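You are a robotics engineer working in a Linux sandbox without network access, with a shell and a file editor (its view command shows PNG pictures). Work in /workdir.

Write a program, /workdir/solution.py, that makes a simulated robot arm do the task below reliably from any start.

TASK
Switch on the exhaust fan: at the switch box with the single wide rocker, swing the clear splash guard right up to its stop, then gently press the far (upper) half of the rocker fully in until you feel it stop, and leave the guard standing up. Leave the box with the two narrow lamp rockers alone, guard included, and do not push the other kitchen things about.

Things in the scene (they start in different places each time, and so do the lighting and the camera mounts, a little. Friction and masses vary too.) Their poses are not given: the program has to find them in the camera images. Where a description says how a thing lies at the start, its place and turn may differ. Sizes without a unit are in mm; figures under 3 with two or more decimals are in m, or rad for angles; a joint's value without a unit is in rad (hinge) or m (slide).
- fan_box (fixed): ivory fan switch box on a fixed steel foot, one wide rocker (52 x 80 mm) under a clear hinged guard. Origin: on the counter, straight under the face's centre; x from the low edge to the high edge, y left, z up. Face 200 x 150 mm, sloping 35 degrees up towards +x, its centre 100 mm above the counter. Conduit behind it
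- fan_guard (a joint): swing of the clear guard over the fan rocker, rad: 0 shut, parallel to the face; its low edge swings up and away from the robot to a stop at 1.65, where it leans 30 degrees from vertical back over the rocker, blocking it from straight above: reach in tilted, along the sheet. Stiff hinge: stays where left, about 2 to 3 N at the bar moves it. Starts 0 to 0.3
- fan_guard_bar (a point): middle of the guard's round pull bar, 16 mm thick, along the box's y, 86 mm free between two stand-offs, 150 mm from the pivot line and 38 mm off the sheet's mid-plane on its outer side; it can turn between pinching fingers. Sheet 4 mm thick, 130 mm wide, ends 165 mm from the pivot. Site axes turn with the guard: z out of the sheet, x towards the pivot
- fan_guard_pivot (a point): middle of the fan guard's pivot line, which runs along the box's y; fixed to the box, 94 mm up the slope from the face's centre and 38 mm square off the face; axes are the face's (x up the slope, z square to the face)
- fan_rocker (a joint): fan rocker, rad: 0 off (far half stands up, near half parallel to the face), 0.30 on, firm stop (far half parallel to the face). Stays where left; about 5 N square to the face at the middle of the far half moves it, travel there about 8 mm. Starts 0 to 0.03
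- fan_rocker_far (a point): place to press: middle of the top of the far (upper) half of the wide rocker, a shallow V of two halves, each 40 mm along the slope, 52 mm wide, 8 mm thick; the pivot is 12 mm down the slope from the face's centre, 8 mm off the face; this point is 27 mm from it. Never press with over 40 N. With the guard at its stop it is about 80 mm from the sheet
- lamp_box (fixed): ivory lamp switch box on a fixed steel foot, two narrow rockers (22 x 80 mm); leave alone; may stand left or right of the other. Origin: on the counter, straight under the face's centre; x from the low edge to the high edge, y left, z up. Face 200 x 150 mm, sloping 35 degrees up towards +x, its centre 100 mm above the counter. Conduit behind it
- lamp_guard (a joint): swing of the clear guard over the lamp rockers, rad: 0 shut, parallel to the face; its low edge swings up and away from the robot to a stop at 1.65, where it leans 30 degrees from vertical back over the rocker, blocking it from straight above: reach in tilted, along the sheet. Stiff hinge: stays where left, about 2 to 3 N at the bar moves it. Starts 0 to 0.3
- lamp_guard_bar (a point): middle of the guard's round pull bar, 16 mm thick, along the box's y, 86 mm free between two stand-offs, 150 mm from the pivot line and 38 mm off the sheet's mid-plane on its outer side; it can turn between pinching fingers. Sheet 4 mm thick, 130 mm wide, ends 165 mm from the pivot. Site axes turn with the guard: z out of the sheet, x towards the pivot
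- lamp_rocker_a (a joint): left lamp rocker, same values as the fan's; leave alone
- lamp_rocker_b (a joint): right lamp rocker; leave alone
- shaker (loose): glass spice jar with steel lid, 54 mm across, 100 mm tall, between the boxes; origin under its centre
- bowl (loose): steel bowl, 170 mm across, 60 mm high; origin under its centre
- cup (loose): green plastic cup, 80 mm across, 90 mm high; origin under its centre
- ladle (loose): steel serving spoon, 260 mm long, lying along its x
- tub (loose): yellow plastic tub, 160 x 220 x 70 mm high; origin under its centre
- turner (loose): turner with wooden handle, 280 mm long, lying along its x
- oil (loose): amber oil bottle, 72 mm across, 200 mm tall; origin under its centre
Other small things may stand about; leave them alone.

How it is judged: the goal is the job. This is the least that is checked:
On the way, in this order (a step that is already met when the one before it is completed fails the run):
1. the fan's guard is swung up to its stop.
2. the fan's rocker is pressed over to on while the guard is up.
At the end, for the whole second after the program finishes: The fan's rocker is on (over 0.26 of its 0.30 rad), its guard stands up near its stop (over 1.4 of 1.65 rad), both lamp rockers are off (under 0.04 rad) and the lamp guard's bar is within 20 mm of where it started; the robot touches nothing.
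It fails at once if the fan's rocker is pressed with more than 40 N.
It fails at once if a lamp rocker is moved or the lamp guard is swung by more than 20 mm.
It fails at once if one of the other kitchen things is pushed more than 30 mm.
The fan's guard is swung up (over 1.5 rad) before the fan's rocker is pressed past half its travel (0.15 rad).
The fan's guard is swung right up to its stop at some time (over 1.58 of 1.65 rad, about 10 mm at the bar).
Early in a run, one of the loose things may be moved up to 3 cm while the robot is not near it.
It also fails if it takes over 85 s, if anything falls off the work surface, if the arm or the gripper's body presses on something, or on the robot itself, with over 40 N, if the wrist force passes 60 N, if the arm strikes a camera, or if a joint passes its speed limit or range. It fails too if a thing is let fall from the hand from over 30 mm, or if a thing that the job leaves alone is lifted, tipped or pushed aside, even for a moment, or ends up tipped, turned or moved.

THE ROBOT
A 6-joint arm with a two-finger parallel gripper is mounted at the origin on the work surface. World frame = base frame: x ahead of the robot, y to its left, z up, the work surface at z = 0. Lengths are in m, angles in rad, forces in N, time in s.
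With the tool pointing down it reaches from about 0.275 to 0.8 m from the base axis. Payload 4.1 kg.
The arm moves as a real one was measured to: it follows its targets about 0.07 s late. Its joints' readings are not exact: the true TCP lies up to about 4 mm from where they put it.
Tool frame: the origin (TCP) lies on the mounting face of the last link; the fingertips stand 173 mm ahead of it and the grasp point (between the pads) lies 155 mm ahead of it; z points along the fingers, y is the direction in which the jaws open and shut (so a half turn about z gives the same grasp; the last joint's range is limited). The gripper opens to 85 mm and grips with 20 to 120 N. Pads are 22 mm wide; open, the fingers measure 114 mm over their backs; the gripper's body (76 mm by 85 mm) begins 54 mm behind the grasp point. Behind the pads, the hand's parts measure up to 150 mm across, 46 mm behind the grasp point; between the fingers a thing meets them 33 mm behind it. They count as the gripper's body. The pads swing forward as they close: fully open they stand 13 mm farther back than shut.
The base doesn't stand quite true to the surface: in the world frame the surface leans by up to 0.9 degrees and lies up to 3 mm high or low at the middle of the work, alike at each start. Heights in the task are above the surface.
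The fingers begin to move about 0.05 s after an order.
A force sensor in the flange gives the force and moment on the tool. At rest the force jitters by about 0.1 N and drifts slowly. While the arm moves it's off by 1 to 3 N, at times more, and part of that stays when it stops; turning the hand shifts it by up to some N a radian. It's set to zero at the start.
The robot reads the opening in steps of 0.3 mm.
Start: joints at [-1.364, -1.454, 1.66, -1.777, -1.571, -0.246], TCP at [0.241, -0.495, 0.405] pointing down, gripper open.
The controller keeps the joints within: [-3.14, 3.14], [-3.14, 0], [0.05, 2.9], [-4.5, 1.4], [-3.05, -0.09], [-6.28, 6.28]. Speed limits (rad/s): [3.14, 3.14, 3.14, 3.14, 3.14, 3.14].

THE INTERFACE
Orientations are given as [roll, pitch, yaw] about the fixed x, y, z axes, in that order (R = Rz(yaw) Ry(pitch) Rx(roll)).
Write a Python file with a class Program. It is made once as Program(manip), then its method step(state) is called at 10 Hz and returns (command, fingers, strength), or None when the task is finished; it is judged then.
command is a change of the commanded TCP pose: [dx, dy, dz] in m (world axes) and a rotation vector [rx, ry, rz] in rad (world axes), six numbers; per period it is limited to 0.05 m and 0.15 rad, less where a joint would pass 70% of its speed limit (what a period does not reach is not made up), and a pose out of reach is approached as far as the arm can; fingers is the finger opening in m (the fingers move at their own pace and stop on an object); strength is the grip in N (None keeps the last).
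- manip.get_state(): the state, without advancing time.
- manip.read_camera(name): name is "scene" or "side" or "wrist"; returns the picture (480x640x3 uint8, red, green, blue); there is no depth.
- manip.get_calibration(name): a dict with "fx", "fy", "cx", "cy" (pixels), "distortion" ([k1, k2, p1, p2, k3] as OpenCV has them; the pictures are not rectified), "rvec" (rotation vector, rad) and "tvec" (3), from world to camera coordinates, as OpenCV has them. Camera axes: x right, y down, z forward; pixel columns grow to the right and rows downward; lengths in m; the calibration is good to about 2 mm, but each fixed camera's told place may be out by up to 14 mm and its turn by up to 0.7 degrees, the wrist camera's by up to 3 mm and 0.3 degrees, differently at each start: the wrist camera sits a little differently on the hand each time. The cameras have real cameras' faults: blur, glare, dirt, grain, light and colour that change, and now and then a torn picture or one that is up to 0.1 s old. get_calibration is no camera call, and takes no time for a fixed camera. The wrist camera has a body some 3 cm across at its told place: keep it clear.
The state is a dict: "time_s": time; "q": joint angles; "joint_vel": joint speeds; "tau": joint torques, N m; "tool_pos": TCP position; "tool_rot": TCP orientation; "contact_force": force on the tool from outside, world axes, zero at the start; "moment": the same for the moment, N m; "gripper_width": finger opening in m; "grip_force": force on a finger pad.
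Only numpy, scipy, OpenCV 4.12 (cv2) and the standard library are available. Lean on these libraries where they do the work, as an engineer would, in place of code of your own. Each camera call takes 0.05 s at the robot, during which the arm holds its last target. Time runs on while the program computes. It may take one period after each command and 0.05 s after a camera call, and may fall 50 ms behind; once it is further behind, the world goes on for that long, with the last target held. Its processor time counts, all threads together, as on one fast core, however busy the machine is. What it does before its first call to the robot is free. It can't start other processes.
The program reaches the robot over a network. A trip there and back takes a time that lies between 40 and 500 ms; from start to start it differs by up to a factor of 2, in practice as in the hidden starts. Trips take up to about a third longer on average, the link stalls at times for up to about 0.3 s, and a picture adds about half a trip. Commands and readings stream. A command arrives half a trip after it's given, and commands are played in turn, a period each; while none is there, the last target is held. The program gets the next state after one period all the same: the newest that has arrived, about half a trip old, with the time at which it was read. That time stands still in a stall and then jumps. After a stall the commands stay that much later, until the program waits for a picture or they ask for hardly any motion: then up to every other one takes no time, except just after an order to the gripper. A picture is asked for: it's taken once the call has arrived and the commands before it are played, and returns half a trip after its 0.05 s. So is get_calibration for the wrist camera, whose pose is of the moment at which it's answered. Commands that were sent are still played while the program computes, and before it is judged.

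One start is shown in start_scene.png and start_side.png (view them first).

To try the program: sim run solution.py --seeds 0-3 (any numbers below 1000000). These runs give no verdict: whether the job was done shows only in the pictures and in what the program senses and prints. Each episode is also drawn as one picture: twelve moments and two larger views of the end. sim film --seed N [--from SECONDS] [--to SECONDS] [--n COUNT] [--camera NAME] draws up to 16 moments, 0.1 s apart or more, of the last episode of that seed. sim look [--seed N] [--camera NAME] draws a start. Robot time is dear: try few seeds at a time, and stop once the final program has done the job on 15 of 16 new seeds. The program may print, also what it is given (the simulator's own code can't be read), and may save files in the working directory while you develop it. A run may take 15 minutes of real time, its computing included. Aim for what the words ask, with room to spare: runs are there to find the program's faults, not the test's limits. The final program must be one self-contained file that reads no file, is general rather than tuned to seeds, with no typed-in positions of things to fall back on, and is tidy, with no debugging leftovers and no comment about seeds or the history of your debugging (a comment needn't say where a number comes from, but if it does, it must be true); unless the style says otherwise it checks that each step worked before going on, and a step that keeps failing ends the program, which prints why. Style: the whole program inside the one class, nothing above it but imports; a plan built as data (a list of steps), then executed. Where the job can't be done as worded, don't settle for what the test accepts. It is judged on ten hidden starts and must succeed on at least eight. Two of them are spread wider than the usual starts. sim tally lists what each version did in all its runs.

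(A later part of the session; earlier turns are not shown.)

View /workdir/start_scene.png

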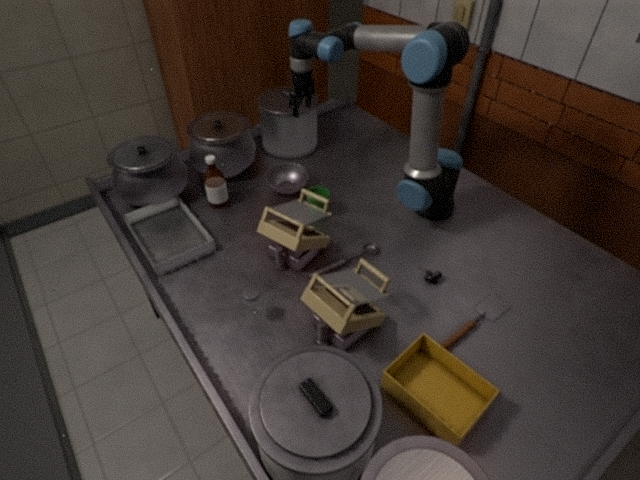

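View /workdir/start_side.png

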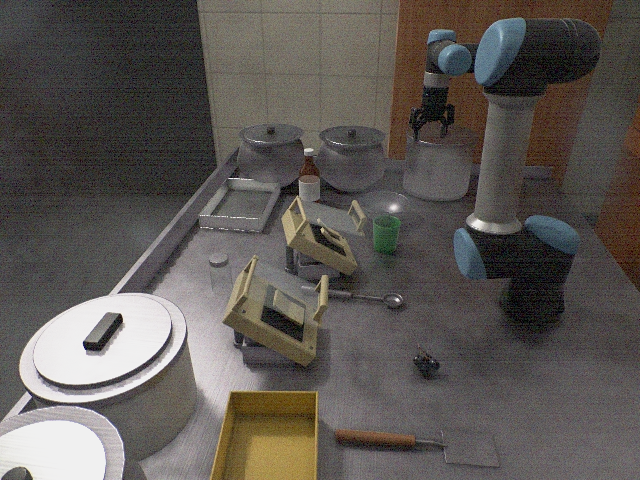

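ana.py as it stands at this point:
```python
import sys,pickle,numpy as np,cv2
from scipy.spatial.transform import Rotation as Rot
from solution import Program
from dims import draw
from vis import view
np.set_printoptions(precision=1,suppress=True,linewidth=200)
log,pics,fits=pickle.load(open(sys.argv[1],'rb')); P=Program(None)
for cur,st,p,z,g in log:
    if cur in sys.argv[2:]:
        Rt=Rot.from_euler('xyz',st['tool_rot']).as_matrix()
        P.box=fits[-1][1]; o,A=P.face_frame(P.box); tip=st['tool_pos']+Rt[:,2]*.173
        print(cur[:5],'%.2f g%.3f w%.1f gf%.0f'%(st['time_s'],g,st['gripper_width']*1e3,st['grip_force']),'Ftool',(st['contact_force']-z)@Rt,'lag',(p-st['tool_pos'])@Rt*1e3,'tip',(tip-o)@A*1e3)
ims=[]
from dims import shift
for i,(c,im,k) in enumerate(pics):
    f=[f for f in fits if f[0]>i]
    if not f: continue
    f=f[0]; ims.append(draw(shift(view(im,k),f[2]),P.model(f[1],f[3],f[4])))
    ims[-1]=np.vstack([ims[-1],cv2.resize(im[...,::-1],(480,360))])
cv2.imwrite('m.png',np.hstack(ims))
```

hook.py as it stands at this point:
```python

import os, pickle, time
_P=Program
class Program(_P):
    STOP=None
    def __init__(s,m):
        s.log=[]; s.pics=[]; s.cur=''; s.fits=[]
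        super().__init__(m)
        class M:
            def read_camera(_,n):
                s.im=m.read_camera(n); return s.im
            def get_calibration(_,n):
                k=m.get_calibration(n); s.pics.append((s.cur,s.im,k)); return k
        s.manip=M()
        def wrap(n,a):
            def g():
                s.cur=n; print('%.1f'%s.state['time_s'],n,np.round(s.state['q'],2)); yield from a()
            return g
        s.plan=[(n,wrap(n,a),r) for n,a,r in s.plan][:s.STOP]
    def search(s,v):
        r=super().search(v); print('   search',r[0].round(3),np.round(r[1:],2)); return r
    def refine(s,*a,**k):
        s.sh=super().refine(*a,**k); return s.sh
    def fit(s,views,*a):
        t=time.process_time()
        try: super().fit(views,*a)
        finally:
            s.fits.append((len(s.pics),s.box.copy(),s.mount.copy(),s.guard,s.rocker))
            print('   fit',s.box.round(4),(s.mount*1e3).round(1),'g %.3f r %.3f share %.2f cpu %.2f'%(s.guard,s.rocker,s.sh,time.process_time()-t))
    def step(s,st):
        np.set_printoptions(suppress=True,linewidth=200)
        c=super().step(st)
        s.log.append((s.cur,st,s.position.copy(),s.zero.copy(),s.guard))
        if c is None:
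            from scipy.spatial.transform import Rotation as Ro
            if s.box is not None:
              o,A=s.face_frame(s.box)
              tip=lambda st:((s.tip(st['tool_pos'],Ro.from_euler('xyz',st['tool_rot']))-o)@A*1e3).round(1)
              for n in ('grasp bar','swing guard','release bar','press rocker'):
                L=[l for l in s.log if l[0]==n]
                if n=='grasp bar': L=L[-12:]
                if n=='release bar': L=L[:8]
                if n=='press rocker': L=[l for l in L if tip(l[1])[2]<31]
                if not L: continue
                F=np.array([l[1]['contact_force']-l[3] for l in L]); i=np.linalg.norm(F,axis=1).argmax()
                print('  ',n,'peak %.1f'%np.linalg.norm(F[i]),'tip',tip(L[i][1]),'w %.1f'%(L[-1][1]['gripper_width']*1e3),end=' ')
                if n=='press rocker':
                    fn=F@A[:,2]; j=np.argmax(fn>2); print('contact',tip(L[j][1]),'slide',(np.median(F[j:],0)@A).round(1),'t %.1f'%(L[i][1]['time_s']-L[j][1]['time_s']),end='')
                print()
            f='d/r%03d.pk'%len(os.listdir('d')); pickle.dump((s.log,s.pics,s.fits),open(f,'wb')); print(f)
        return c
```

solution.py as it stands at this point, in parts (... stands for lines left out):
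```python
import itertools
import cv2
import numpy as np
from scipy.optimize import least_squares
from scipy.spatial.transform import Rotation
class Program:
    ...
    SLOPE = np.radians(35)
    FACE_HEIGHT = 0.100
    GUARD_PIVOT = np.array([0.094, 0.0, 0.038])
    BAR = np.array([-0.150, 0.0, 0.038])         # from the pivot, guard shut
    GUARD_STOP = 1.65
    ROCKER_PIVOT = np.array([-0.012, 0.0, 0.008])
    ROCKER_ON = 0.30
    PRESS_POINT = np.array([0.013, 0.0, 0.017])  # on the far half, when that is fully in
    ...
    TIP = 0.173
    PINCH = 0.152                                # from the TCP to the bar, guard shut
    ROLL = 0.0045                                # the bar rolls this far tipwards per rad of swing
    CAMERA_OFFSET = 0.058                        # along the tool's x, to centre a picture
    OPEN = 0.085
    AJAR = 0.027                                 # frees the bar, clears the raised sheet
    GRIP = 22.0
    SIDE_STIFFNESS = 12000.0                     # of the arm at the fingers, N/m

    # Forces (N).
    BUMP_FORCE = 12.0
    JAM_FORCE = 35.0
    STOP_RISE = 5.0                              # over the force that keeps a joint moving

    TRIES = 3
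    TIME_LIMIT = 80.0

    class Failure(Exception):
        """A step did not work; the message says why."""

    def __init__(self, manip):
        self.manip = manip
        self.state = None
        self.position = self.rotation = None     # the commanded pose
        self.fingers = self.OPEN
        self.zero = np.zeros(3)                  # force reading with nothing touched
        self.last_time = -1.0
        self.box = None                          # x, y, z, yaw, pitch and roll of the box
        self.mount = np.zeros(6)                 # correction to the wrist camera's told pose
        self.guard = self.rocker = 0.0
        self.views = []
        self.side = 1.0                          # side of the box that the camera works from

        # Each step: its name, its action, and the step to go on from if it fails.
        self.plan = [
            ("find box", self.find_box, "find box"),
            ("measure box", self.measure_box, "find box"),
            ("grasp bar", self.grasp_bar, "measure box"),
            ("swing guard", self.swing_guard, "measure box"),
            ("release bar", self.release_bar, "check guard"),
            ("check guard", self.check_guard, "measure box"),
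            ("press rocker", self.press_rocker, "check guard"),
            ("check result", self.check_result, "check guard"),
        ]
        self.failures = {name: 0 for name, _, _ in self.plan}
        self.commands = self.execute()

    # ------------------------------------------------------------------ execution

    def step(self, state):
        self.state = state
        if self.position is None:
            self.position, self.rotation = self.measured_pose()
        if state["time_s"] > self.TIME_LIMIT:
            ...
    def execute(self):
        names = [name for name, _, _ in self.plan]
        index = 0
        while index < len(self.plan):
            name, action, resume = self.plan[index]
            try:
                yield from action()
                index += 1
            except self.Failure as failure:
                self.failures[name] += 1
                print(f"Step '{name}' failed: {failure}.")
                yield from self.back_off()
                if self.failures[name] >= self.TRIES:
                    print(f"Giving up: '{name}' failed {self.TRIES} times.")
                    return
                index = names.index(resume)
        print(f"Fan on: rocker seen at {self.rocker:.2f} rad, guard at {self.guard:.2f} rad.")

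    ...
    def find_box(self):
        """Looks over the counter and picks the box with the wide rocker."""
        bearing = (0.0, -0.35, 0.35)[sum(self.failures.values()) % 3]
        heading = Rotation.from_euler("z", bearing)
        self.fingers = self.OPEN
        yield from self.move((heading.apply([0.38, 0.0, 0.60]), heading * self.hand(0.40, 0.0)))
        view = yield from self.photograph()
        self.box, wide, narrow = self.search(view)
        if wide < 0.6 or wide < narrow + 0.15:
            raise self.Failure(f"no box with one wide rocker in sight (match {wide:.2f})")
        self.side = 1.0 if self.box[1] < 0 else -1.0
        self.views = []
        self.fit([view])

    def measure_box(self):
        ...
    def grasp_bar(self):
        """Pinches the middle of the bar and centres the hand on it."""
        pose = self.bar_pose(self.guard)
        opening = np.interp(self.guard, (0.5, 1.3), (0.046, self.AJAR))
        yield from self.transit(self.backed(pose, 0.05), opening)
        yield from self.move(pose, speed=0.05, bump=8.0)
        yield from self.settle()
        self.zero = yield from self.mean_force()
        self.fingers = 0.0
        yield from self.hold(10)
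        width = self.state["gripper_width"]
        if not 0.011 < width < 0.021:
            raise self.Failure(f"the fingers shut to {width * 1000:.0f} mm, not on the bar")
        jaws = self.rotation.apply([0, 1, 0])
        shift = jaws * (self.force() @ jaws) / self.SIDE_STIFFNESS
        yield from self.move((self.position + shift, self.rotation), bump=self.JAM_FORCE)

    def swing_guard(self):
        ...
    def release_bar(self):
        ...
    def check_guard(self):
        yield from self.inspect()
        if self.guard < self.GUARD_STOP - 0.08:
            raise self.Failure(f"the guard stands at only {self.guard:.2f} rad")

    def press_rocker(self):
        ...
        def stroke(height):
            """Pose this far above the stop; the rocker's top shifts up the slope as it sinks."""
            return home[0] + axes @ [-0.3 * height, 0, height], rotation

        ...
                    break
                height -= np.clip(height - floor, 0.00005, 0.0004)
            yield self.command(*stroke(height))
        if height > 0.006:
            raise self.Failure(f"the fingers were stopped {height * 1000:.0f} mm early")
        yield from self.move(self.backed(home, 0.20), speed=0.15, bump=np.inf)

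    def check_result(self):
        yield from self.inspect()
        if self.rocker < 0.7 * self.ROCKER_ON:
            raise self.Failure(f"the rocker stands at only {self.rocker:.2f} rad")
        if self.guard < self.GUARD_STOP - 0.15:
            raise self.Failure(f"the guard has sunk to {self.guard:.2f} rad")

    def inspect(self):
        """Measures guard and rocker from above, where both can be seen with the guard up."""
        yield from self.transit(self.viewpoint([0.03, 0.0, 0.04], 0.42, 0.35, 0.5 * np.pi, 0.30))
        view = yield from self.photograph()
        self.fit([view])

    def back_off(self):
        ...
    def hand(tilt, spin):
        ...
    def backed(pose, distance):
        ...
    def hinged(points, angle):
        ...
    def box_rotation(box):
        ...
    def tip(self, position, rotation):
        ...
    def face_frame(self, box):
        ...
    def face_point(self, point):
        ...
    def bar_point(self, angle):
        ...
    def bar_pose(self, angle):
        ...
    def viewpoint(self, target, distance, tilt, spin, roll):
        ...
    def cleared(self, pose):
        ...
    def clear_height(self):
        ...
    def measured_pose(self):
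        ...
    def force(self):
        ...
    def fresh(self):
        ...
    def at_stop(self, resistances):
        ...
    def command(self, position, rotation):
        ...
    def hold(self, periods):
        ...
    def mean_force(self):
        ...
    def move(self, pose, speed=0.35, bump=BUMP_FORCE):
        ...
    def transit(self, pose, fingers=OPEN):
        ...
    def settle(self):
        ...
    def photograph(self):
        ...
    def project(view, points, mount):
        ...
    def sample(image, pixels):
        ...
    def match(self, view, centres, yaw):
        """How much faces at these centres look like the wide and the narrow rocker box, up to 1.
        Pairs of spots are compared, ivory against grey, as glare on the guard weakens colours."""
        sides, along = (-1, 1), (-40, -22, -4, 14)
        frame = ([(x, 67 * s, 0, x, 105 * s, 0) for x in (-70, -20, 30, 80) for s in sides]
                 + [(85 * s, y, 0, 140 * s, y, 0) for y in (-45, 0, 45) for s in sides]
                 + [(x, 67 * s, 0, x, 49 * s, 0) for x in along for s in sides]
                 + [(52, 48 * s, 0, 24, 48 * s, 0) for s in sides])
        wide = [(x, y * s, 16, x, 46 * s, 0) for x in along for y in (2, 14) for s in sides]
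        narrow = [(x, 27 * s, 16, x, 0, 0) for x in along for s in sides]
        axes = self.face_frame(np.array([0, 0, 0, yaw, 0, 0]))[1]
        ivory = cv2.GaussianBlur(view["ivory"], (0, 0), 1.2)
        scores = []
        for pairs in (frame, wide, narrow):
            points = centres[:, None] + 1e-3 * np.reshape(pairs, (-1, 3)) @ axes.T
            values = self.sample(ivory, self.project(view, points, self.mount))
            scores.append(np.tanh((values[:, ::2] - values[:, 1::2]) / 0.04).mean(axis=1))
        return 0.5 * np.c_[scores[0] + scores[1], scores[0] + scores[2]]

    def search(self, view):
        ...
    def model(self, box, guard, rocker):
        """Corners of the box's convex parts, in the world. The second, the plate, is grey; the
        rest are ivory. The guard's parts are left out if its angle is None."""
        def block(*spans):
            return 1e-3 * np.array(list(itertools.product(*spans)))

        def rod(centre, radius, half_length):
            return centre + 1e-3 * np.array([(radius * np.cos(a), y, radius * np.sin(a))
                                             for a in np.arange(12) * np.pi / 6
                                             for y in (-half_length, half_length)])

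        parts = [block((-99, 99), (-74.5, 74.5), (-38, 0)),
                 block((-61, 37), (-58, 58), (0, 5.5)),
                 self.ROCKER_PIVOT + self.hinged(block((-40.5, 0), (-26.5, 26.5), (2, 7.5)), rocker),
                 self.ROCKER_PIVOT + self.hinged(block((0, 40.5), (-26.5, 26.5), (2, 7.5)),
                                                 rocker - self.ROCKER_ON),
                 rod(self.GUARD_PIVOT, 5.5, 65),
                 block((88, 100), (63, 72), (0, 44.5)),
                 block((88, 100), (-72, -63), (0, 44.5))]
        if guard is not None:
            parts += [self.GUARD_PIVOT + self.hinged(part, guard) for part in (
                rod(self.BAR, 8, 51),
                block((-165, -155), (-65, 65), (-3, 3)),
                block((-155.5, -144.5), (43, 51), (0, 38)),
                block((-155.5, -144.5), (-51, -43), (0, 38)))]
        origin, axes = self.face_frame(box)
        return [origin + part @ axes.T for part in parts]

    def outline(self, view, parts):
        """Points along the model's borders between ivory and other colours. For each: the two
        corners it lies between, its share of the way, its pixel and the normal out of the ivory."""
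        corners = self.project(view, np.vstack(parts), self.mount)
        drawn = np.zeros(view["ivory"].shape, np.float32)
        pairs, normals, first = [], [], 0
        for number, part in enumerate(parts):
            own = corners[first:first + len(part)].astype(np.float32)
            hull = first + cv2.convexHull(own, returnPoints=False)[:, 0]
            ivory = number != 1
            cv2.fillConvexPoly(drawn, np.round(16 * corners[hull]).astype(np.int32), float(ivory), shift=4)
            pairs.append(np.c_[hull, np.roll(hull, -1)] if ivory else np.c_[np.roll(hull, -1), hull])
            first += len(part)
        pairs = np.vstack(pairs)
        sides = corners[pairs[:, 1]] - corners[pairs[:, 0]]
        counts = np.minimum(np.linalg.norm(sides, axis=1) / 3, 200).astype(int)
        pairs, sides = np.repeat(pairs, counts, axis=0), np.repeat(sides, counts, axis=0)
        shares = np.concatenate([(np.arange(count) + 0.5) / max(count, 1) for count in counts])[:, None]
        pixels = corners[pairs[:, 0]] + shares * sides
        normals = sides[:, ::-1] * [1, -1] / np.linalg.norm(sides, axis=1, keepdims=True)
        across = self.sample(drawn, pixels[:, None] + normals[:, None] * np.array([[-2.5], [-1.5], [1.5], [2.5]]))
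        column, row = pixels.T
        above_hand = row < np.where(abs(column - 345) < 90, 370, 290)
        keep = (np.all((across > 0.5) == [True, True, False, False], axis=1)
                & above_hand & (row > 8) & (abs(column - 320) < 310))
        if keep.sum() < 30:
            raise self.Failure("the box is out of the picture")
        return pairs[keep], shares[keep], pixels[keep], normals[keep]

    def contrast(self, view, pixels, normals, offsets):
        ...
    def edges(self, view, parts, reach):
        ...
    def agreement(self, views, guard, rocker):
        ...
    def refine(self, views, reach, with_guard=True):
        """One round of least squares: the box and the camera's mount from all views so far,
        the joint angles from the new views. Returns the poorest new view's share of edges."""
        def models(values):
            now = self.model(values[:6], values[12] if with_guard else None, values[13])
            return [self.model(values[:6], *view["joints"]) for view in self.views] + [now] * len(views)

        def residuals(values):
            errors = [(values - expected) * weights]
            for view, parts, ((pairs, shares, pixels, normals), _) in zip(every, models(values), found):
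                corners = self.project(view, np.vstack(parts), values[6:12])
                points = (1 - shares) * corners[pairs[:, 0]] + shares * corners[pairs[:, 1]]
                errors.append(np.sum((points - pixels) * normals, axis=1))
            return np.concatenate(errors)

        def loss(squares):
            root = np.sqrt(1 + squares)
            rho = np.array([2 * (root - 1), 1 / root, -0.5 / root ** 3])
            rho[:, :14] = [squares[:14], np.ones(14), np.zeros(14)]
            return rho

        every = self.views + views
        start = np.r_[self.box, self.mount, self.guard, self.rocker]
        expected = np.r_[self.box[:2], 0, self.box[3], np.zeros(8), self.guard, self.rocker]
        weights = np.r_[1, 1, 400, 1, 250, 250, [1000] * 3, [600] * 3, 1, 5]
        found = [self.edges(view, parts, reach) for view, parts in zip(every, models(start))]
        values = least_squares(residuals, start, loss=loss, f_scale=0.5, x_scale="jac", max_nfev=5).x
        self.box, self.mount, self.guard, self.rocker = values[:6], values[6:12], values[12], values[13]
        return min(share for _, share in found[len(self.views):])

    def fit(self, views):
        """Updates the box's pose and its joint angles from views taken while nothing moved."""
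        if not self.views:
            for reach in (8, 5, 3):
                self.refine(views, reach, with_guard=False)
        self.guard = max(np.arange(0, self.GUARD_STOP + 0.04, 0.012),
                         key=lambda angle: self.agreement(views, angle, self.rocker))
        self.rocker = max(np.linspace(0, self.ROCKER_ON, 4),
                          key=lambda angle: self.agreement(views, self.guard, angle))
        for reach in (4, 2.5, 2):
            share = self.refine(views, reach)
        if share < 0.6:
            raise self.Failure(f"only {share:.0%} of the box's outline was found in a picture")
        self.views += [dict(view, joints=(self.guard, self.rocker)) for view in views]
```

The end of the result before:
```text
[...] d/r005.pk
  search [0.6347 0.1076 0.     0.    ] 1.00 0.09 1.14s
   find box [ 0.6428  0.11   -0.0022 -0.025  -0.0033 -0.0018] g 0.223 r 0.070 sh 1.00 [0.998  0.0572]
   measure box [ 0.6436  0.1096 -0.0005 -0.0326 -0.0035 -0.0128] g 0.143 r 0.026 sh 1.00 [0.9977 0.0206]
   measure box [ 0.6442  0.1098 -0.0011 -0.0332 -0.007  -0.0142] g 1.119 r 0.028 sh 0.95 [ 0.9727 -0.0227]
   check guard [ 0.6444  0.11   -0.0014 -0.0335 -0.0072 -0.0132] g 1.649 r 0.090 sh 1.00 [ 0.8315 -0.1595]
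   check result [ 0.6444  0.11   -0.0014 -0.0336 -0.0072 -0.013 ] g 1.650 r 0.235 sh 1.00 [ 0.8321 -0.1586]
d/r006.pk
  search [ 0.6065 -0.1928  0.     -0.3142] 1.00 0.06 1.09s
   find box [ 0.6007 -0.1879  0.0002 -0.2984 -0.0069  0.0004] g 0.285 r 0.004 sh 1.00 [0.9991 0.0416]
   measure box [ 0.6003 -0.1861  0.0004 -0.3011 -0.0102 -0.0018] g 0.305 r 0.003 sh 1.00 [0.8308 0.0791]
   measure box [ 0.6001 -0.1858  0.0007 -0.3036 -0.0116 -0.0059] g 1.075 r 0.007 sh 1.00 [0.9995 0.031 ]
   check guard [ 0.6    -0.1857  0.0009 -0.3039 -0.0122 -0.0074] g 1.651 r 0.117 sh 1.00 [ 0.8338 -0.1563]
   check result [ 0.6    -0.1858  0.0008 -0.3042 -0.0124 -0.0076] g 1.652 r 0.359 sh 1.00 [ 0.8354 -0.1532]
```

```bash
cd /workdir; python3 - <<'E'
s=open('solution.py').read()
a="""        self.views = []
        self.fit([view])
"""
assert a in s
s=s.replace(a,"""        self.views = []
        self.fit([view])
        self.views = []                          # too distant to count beside the close views
""")
open('solution.py','w').write(s)
E
cat solution.py hook.py > dev.py; sim run dev.py --seeds 3-6
```

```text
seed 3: ran (51.85 s, 2.74 s of it while the program computed)
  peaks (forces smoothed over 0.04 s; joint_speed as a share of its limit): {'wrist_N': 18.99, 'joint_speed': 0.41}
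  printed:
    0.0 find box [-1.36 -1.45  1.66 -1.78 -1.57 -0.25]
       search [0.635 0.108 0.    0.    0.    0.   ] [1.   0.09]
       fit [ 0.6428  0.11   -0.0022 -0.025  -0.0033 -0.0018] [ 0.   0.   0.3  0.4  0.4 -0.1] g 0.223 r 0.070 share 1.00 cpu 0.23
    2.6 measure box [-0.4  -1.95  1.7  -1.69 -1.42 -0.38]
       fit [ 0.645   0.1103 -0.0019 -0.033  -0.0086 -0.0146] [ 0.4  1.6  0.9  1.8  0.  -0.2] g 0.157 r 0.041 share 1.00 cpu 0.39
    9.0 grasp bar [-0.22 -1.36  1.32 -1.51 -1.22  1.38]
    14.9 swing guard [-0.03 -1.47  2.18 -2.76 -1.59  1.57]
    27.0 release bar [-0.03 -1.18  1.08 -1.47 -1.59  1.58]
    29.0 check guard [-0.02 -1.16  0.96 -1.37 -1.59  1.58]
       fit [ 0.6451  0.1103 -0.0021 -0.033  -0.0098 -0.0138] [ 0.4  1.8  0.7  2.4  0.3 -0.9] g 1.650 r 0.080 share 1.00 cpu 0.30
    30.4 press rocker [-0.22 -1.67  1.64 -1.85 -1.24  1.49]
    46.7 check result [-0.02 -1.74  2.12 -2.57 -1.59  3.14]
       fit [ 0.645   0.1103 -0.002  -0.0328 -0.0098 -0.0138] [ 0.4  1.9  0.8  2.6  0.4 -1.1] g 1.651 r 0.339 share 1.00 cpu 0.30
    Fan on: rocker seen at 0.34 rad, guard at 1.65 rad.
       grasp bar peak 7.9 tip [-51.8   0.1  78.7] w 15.1 
       swing guard peak 13.4 tip [138.   -0.6 176.1] w 15.1 
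       release bar peak 18.5 tip [138.2  -0.6 176. ] w 27.0 
       press rocker peak 13.0 tip [13.7  0.  16.8] w 0.0 contact [10.4  0.1 25.7] slide [ 1.4 -0.4  4.3] t 5.5
    d/r007.pk
seed 4: ran (50.32 s, 2.88 s of it while the program computed)
  peaks (forces smoothed over 0.04 s; joint_speed as a share of its limit): {'wrist_N': 16.97, 'joint_speed': 0.42}
  printed:
    0.0 find box [-1.36 -1.45  1.66 -1.78 -1.57 -0.25]
       search [ 0.551 -0.249  0.    -0.524  0.     0.   ] [0.88 0.25]
       fit [ 0.5455 -0.2474 -0.0006 -0.4233 -0.0088  0.0016] [-0.   0.   0.1  1.5  0.3 -0. ] g 0.233 r 0.045 share 0.98 cpu 0.28
    2.6 measure box [-0.4  -1.95  1.7  -1.69 -1.42 -0.38]
       fit [ 0.5455 -0.2476 -0.0012 -0.4295 -0.0087 -0.0037] [-0.5  0.8  0.6  0.4  1.3  0.2] g 0.235 r 0.027 share 0.90 cpu 0.40
    9.3 grasp bar [-0.47 -1.44  1.43 -1.65 -1.92 -1.64]
    15.5 swing guard [-0.77 -1.66  2.31 -2.65 -1.43 -1.88]
    26.6 release bar [-0.65 -1.33  1.28 -1.52 -1.57 -1.79]
    28.6 check guard [-0.64 -1.32  1.18 -1.43 -1.57 -1.79]
       fit [ 0.5452 -0.247  -0.0001 -0.4304 -0.0084 -0.0064] [-0.2  0.3  1.5 -0.4  1.9 -0.1] g 1.651 r 0.027 share 0.99 cpu 0.37
    30.0 press rocker [-0.53 -1.75  1.73 -1.94 -1.82 -1.77]
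    45.1 check result [-0.83 -1.93  2.25 -2.47 -1.35 -3.47]
       fit [ 0.5452 -0.2469  0.0001 -0.4303 -0.0089 -0.0067] [-0.2  0.1  1.5 -0.8  2.  -0.2] g 1.651 r 0.270 share 0.99 cpu 0.30
    Fan on: rocker seen at 0.27 rad, guard at 1.65 rad.
       grasp bar peak 32.8 tip [-47.1  -0.7  88.8] w 15.1 
       swing guard peak 12.3 tip [-16.9  -0.7 134.4] w 15.1 
       release bar peak 14.9 tip [136.2  -1.2 175.8] w 27.0 
       press rocker peak 14.2 tip [13.3 -0.1 18.1] w 0.0 contact [10.  -0.1 26.8] slide [ 1.6 -0.4  5.1] t 4.5
    d/r009.pk
seed 5: ran (52.75 s, 2.73 s of it while the program computed)
  peaks (forces smoothed over 0.04 s; joint_speed as a share of its limit): {'wrist_N': 17.85, 'joint_speed': 0.42}
  printed:
    0.0 find box [-1.36 -1.45  1.66 -1.78 -1.57 -0.25]
       search [ 0.606 -0.193  0.    -0.314  0.     0.   ] [1.   0.06]
       fit [ 0.6007 -0.1879  0.0002 -0.2984 -0.0069  0.0004] [ 0.  -0.  -0.   1.2  0.3 -0. ] g 0.285 r 0.004 share 1.00 cpu 0.22
    2.8 measure box [-0.4  -1.95  1.7  -1.69 -1.42 -0.38]
       fit [ 0.6005 -0.1867 -0.0008 -0.3025 -0.0116 -0.0037] [ 0.7 -0.6 -0.3  1.3  2.2  0.7] g 0.316 r 0.021 share 1.00 cpu 0.39
    10.0 grasp bar [-0.35 -1.36  1.34 -1.63 -1.92 -1.64]
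    16.1 swing guard [-0.62 -1.6   2.21 -2.58 -1.44 -1.86]
    27.4 release bar [-0.51 -1.25  1.18 -1.5  -1.57 -1.78]
    29.3 check guard [-0.51 -1.24  1.1  -1.43 -1.57 -1.78]
       fit [ 0.6005 -0.1866 -0.0008 -0.3044 -0.0121 -0.0081] [ 0.8 -0.8 -0.4  0.9  1.9  0.6] g 1.657 r 0.078 share 0.99 cpu 0.29
    30.8 press rocker [-0.4  -1.69  1.67 -1.95 -1.82 -1.77]
    47.2 check result [-0.67 -1.83  2.2  -2.53 -1.37 -3.44]
       fit [ 0.6005 -0.1867 -0.0008 -0.3043 -0.0123 -0.0083] [ 0.9 -0.8 -0.5  0.8  1.8  0.6] g 1.658 r 0.330 share 0.99 cpu 0.32
    Fan on: rocker seen at 0.33 rad, guard at 1.66 rad.
       grasp bar peak 11.7 tip [-41.5  -0.5 101.2] w 15.1 
       swing guard peak 13.0 tip [ -5.6  -0.5 145.5] w 15.1 
       release bar peak 14.4 tip [137.7  -0.8 176.6] w 27.0 
       press rocker peak 15.7 tip [13.4  0.  18.7] w 0.0 contact [ 9.7  0.  28.1] slide [2.4 0.1 5.4] t 6.0
    d/r008.pk
seed 6: ran (52.91 s, 2.89 s of it while the program computed)
  peaks (forces smoothed over 0.04 s; joint_speed as a share of its limit): {'wrist_N': 18.8, 'joint_speed': 0.42}
  printed:
    0.0 find box [-1.36 -1.45  1.66 -1.78 -1.57 -0.25]
       search [ 0.659 -0.125  0.     0.105  0.     0.   ] [0.98 0.13]
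       fit [ 0.6549 -0.1244 -0.002   0.0693  0.004  -0.0026] [ 0.   0.   0.3 -0.8  0.4 -0. ] g 0.207 r 0.026 share 0.98 cpu 0.25
    2.8 measure box [-0.4  -1.95  1.7  -1.69 -1.42 -0.37]
       fit [ 0.6538 -0.1215  0.0012  0.0737 -0.0054 -0.0009] [ 0.9  1.5 -0.2 -0.4  3.   0.7] g 0.004 r 0.032 share 0.98 cpu 0.39
    9.7 grasp bar [-0.25 -1.33  1.32 -1.73 -1.89 -1.92]
    16.1 swing guard [-0.6  -1.41  2.18 -2.77 -1.25 -2.18]
    27.8 release bar [-0.38 -1.15  1.03 -1.45 -1.57 -2.02]
    29.7 check guard [-0.38 -1.14  0.94 -1.37 -1.57 -2.02]
       fit [ 0.6543 -0.1219 -0.      0.0722 -0.0028 -0.0039] [ 1.   1.7 -1.2 -0.5  1.9 -0.2] g 1.650 r 0.051 share 0.99 cpu 0.35
    31.2 press rocker [-0.39 -1.64  1.64 -2.01 -1.67 -2.11]
    47.4 check result [-0.67 -1.72  2.07 -2.39 -1.17 -3.79]
       fit [ 0.6541 -0.1217  0.0003  0.0693 -0.0043 -0.0095] [ 1.3  1.4 -1.3 -1.2  1.4 -0.6] g 1.650 r 0.275 share 0.98 cpu 0.36
    Fan on: rocker seen at 0.27 rad, guard at 1.65 rad.
       grasp bar peak 3.7 tip [-57.9  -0.2  56.4] w 15.1 
       swing guard peak 13.8 tip [137.   -0.7 176.3] w 15.1 
       release bar peak 19.9 tip [137.2  -0.7 176.2] w 27.0 
       press rocker peak 13.8 tip [13.6 -0.4 17.2] w 0.0 contact [10.1 -0.4 26.2] slide [1.7 0.9 4.6] t 5.3
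    d/r010.pk
seed 3 drawn, picture: /workdir/pics/film_12_3.png
seed 4 drawn, picture: /workdir/pics/film_12_4.png
seed 5 drawn, picture: /workdir/pics/film_12_5.png
seed 6 drawn, picture: /workdir/pics/film_12_6.png
4 run
```

```bash
cd /workdir; cat > ed.py <<'E'
s=open('solution.py').read()
def rep(a,b):
    global s
    assert s.count(a)==1,a
    s=s.replace(a,b)
def between(a,b,new):
    global s
    i=s.index(a); j=s.index(b,i); s=s[:i]+new+s[j:]
between("        # Each step: its name","        self.failures =",'''        # Each step: its name, its action, and the step to go on from if it fails.
        # An action that moves the robot is a generator of commands.
        self.plan = [
            ("find box", self.find_box, "find box"),
            ("measure box", self.measure_box, "find box"),
            ("grasp bar", self.grasp_bar, "measure box"),
            ("swing guard", self.swing_guard, "measure box"),
            ("release bar", self.release_bar, "release bar"),
            ("look at guard", self.inspect, "look at guard"),
            ("check guard", self.check_guard, "grasp bar"),
            ("press rocker", self.press_rocker, "look at guard"),
            ("look at result", self.inspect, "look at result"),
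            ("check guard again", self.check_guard, "grasp bar"),
            ("check rocker", self.check_rocker, "press rocker"),
        ]
''')
rep("yield from action()\n","yield from action() or ()\n")
rep("TIME_LIMIT = 80.0","TIME_LIMIT = 82.0")
rep('''print(f"Fan on: rocker seen at {self.rocker:.2f} rad, guard at {self.guard:.2f} rad.")''','''print("Done: the fan is on and its guard stands up.")''')
rep('''        self.fingers = 0.0
        yield from self.hold(10)
''','''        for self.fingers in np.r_[np.linspace(0.027, 0.012, 8), 0.0]:
            yield from self.hold(1)
        yield from self.hold(7)
''')
rep('''        for self.fingers in np.r_[np.linspace(0.027, 0.012, 8), 0.0]:
''','''        for opening in (*np.linspace(self.AJAR, 0.012, 8), 0.0):
            self.fingers = opening
''')
rep('''        yield from self.inspect()
        if self.guard < self.GUARD_STOP - 0.08:''','''        if self.guard < self.GUARD_STOP - 0.06:''')
between("    def check_result","    def inspect",'''    def check_rocker(self):
        if self.rocker < 0.65 * self.ROCKER_ON:
            raise self.Failure(f"the rocker stands at only {self.rocker:.2f} rad")

''')
rep('"""Measures guard and rocker from above, where both can be seen with the guard up."""','"""Measures guard and rocker from above and to one side, where both can be seen."""')
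between("    def fit(self","        self.views += ",'''    def fit(self, views):
        """Updates the box's pose and its joint angles from views taken while nothing moved.
        If the model does not fit them, the earlier estimate is kept."""
        before = self.box, self.mount, self.guard, self.rocker
        try:
            if not self.views:
                for reach in (8, 5, 3):
                    self.refine(views, reach, with_guard=False)
            self.guard = max(np.arange(0, self.GUARD_STOP + 0.04, 0.012),
                             key=lambda angle: self.agreement(views, angle, self.rocker))
            self.rocker = max(np.linspace(0, self.ROCKER_ON, 4),
                              key=lambda angle: self.agreement(views, self.guard, angle))
            for reach in (4, 2.5, 2):
                share = self.refine(views, reach)
            if share < 0.65:
                raise self.Failure(f"only {share:.0%} of the box's outline was found in a picture")
        except self.Failure:
            self.box, self.mount, self.guard, self.rocker = before
            raise
''')
rep("pairs, normals, first = [], [], 0","pairs, first = [], 0")
rep("""            \"\"\"Pose this far""","""            \"\"\"Pose this far""")
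rep("""        def loss(squares):
""","""        def loss(squares):
            \"\"\"Soft L1 for the edges, plain squares for the expected values.\"\"\"
""")
rep("""rho[:, :14] = [squares[:14], np.ones(14), np.zeros(14)]""","""rho[:, :count] = [squares[:count], np.ones(count), np.zeros(count)]""")
rep("""        found = [self.edges""","""        count = len(start)
        found = [self.edges""")
rep("""        def block(*spans):
""","""        def block(*spans):                       # sizes from here on are in mm
""")
rep("""        sides, along = (-1, 1), (-40, -22, -4, 14)
""","""        sides, along = (-1, 1), (-40, -22, -4, 14)   # spots are in face coordinates, in mm
""")
open('solution.py','w').write(s)
h=open('hook.py').read().replace("yield from a()","yield from a() or ()")
open('hook.py','w').write(h)
E
python3 ed.py; awk 'length>110' solution.py; python3 ana.py d/r009.pk; cp m.png a.png; python3 ana.py d/r010.pk; python3 -c "
import cv2,numpy as np
cv2.imwrite('m.png',np.vstack([cv2.imread('a.png')[:480],cv2.imread('m.png')[:480]]))"; cat solution.py hook.py > dev.py; sim run dev.py --seeds 7-10 | grep -v '^    [0-9]'
```

View /workdir/m.png

```text
        across = self.sample(drawn, pixels[:, None] + normals[:, None] * np.array([[-2.5], [-1.5], [1.5], [2.5]]))
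        inner, outer = (self.sample(view["ivory"], pixels[:, None] + normals[:, None] * (offsets + d)[:, None])
seed 7: ran (53.09 s, 2.94 s of it while the program computed)
  peaks (forces smoothed over 0.04 s; joint_speed as a share of its limit): {'wrist_N': 16.05, 'joint_speed': 0.43}
  printed:
       search [ 0.621 -0.152  0.     0.209  0.     0.   ] [0.99 0.14]
       fit [ 0.625  -0.1499 -0.0005  0.1976 -0.0039 -0.    ] [-0.   0.   0.1  0.6 -0.2  0. ] g 0.150 r 0.028 share 1.00 cpu 0.25
       fit [ 0.6268 -0.1491 -0.0009  0.1836 -0.0029 -0.0106] [-0.2  1.1  0.5 -2.1  0.7 -0. ] g 0.156 r 0.028 share 0.92 cpu 0.49
       fit [ 0.6268 -0.1491 -0.0005  0.1831 -0.0049 -0.0117] [-0.2  0.8  0.3 -3.3  1.  -1. ] g 1.656 r 0.054 share 1.00 cpu 0.32
       fit [ 0.6268 -0.149  -0.0005  0.1834 -0.0058 -0.0121] [-0.1  0.7  0.1 -3.6  0.9 -1.4] g 1.656 r 0.311 share 1.00 cpu 0.40
    Done: the fan is on and its guard stands up.
       grasp bar peak 9.3 tip [-52.   -0.2  78.4] w 15.1 
       swing guard peak 11.0 tip [-13.4  -0.2 138.8] w 15.1 
       release bar peak 15.8 tip [137.4  -0.6 176.7] w 27.0 
       press rocker peak 14.9 tip [13.4 -0.1 18.3] w 0.0 contact [ 9.8 -0.1 27.6] slide [2.1 0.5 4.8] t 6.2
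    d/r012.pk
seed 8: ran (54.33 s, 2.9 s of it while the program computed)
  peaks (forces smoothed over 0.04 s; joint_speed as a share of its limit): {'wrist_N': 15.73, 'joint_speed': 0.42}
  printed:
       search [ 0.555  0.242  0.    -0.105  0.     0.   ] [0.87 0.01]
       fit [ 0.5558  0.2447 -0.0053 -0.1236 -0.0056 -0.0062] [ 0.   0.1  0.8  0.6  1.7 -0.2] g 0.153 r 0.008 share 0.95 cpu 0.26
       fit [ 0.5575  0.2439 -0.0039 -0.1228 -0.0089 -0.0094] [ 0.5  1.8  1.2 -0.2  0.  -0.5] g 0.156 r 0.025 share 0.98 cpu 0.49
       fit [ 0.558   0.2443 -0.0051 -0.1231 -0.0098 -0.0093] [ 0.7  2.1 -0.  -0.   0.7 -0.9] g 1.653 r 0.057 share 0.96 cpu 0.33
       fit [ 0.558   0.2443 -0.0052 -0.1229 -0.0097 -0.0093] [ 0.7  2.2 -0.2  0.1  1.  -0.9] g 1.654 r 0.326 share 0.96 cpu 0.36
    Done: the fan is on and its guard stands up.
       grasp bar peak 4.7 tip [-51.3  -0.5  80.1] w 15.1 
       swing guard peak 10.0 tip [138.6  -0.3 177.4] w 15.1 
       release bar peak 14.8 tip [138.7  -0.3 177.3] w 27.0 
       press rocker peak 12.7 tip [13.7 -0.  17.6] w 0.0 contact [10.1 -0.  27. ] slide [ 2.1 -0.9  4.9] t 6.1
    d/r013.pk
seed 9: ran (55.47 s, 3.0 s of it while the program computed)
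  peaks (forces smoothed over 0.04 s; joint_speed as a share of its limit): {'wrist_N': 17.77, 'joint_speed': 0.46}
  printed:
       search [ 0.519 -0.224  0.     0.105  0.     0.   ] [0.97 0.07]
       fit [ 0.5297 -0.2276 -0.0002  0.176  -0.0053 -0.0021] [-0.   0.   0.   1.   0.2 -0. ] g 0.147 r 0.012 share 1.00 cpu 0.27
       fit [ 0.5293 -0.2237  0.0005  0.1742 -0.0035 -0.0049] [ 1.6  0.  -0.6 -0.6  2.9  0.8] g 0.142 r 0.000 share 1.00 cpu 0.45
       fit [ 0.5292 -0.2236  0.0007  0.1735 -0.0056 -0.0086] [ 1.8 -0.  -0.6 -0.6  2.5  0.8] g 1.654 r 0.027 share 1.00 cpu 0.34
       fit [ 0.5292 -0.2236  0.0008  0.1736 -0.0062 -0.0091] [ 1.9  0.  -0.5 -0.2  2.3  0.8] g 1.654 r 0.293 share 1.00 cpu 0.38
    Done: the fan is on and its guard stands up.
       grasp bar peak 7.0 tip [-52.3  -0.3  76.5] w 15.1 
       swing guard peak 12.4 tip [137.6  -0.5 175.8] w 15.1 
       release bar peak 17.7 tip [137.8  -0.5 175.7] w 27.0 
       press rocker peak 14.8 tip [13.8 -0.2 16.8] w 0.0 contact [10.  -0.  26.6] slide [3.6 1.2 4.7] t 6.6
    d/r014.pk
seed 10: ran (52.13 s, 3.08 s of it while the program computed)
  peaks (forces smoothed over 0.04 s; joint_speed as a share of its limit): {'wrist_N': 15.62, 'joint_speed': 0.47}
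  printed:
       search [ 0.515 -0.211  0.     0.105  0.     0.   ] [1.   0.14]
       fit [ 0.5207 -0.2136 -0.0032  0.1948 -0.005  -0.0011] [-0.   0.1  0.5  0.8 -0.3  0. ] g 0.099 r 0.052 share 1.00 cpu 0.26
       fit [ 0.5216 -0.2142 -0.0001  0.1911 -0.0081 -0.0065] [-1.7  1.5  1.  -1.8  0.4  0.2] g 0.079 r 0.057 share 1.00 cpu 0.46
       fit [ 0.5217 -0.2143 -0.0004  0.1884 -0.0083 -0.0109] [-1.5  1.4  0.5 -2.2 -0.1  0.1] g 1.660 r 0.130 share 0.99 cpu 0.31
       fit [ 0.5217 -0.2142 -0.0003  0.1876 -0.0085 -0.0114] [-1.5  1.4  0.6 -2.2 -0.1  0.2] g 1.660 r 0.379 share 0.98 cpu 0.40
    Done: the fan is on and its guard stands up.
       grasp bar peak 1.2 tip [-54.7  -0.4  67.4] w 15.1 
       swing guard peak 11.2 tip [137.9  -0.8 175.4] w 15.1 
       release bar peak 15.5 tip [138.1  -0.8 175.4] w 27.0 
       press rocker peak 15.0 tip [13.4 -0.2 17.6] w 0.0 contact [10.2 -0.1 26.2] slide [2.5 1.  5.3] t 4.0
    d/r011.pk
seed 7 drawn, picture: /workdir/pics/film_16_7.png
seed 8 drawn, picture: /workdir/pics/film_16_8.png
seed 9 drawn, picture: /workdir/pics/film_16_9.png
seed 10 drawn, picture: /workdir/pics/film_16_10.png
4 run
```

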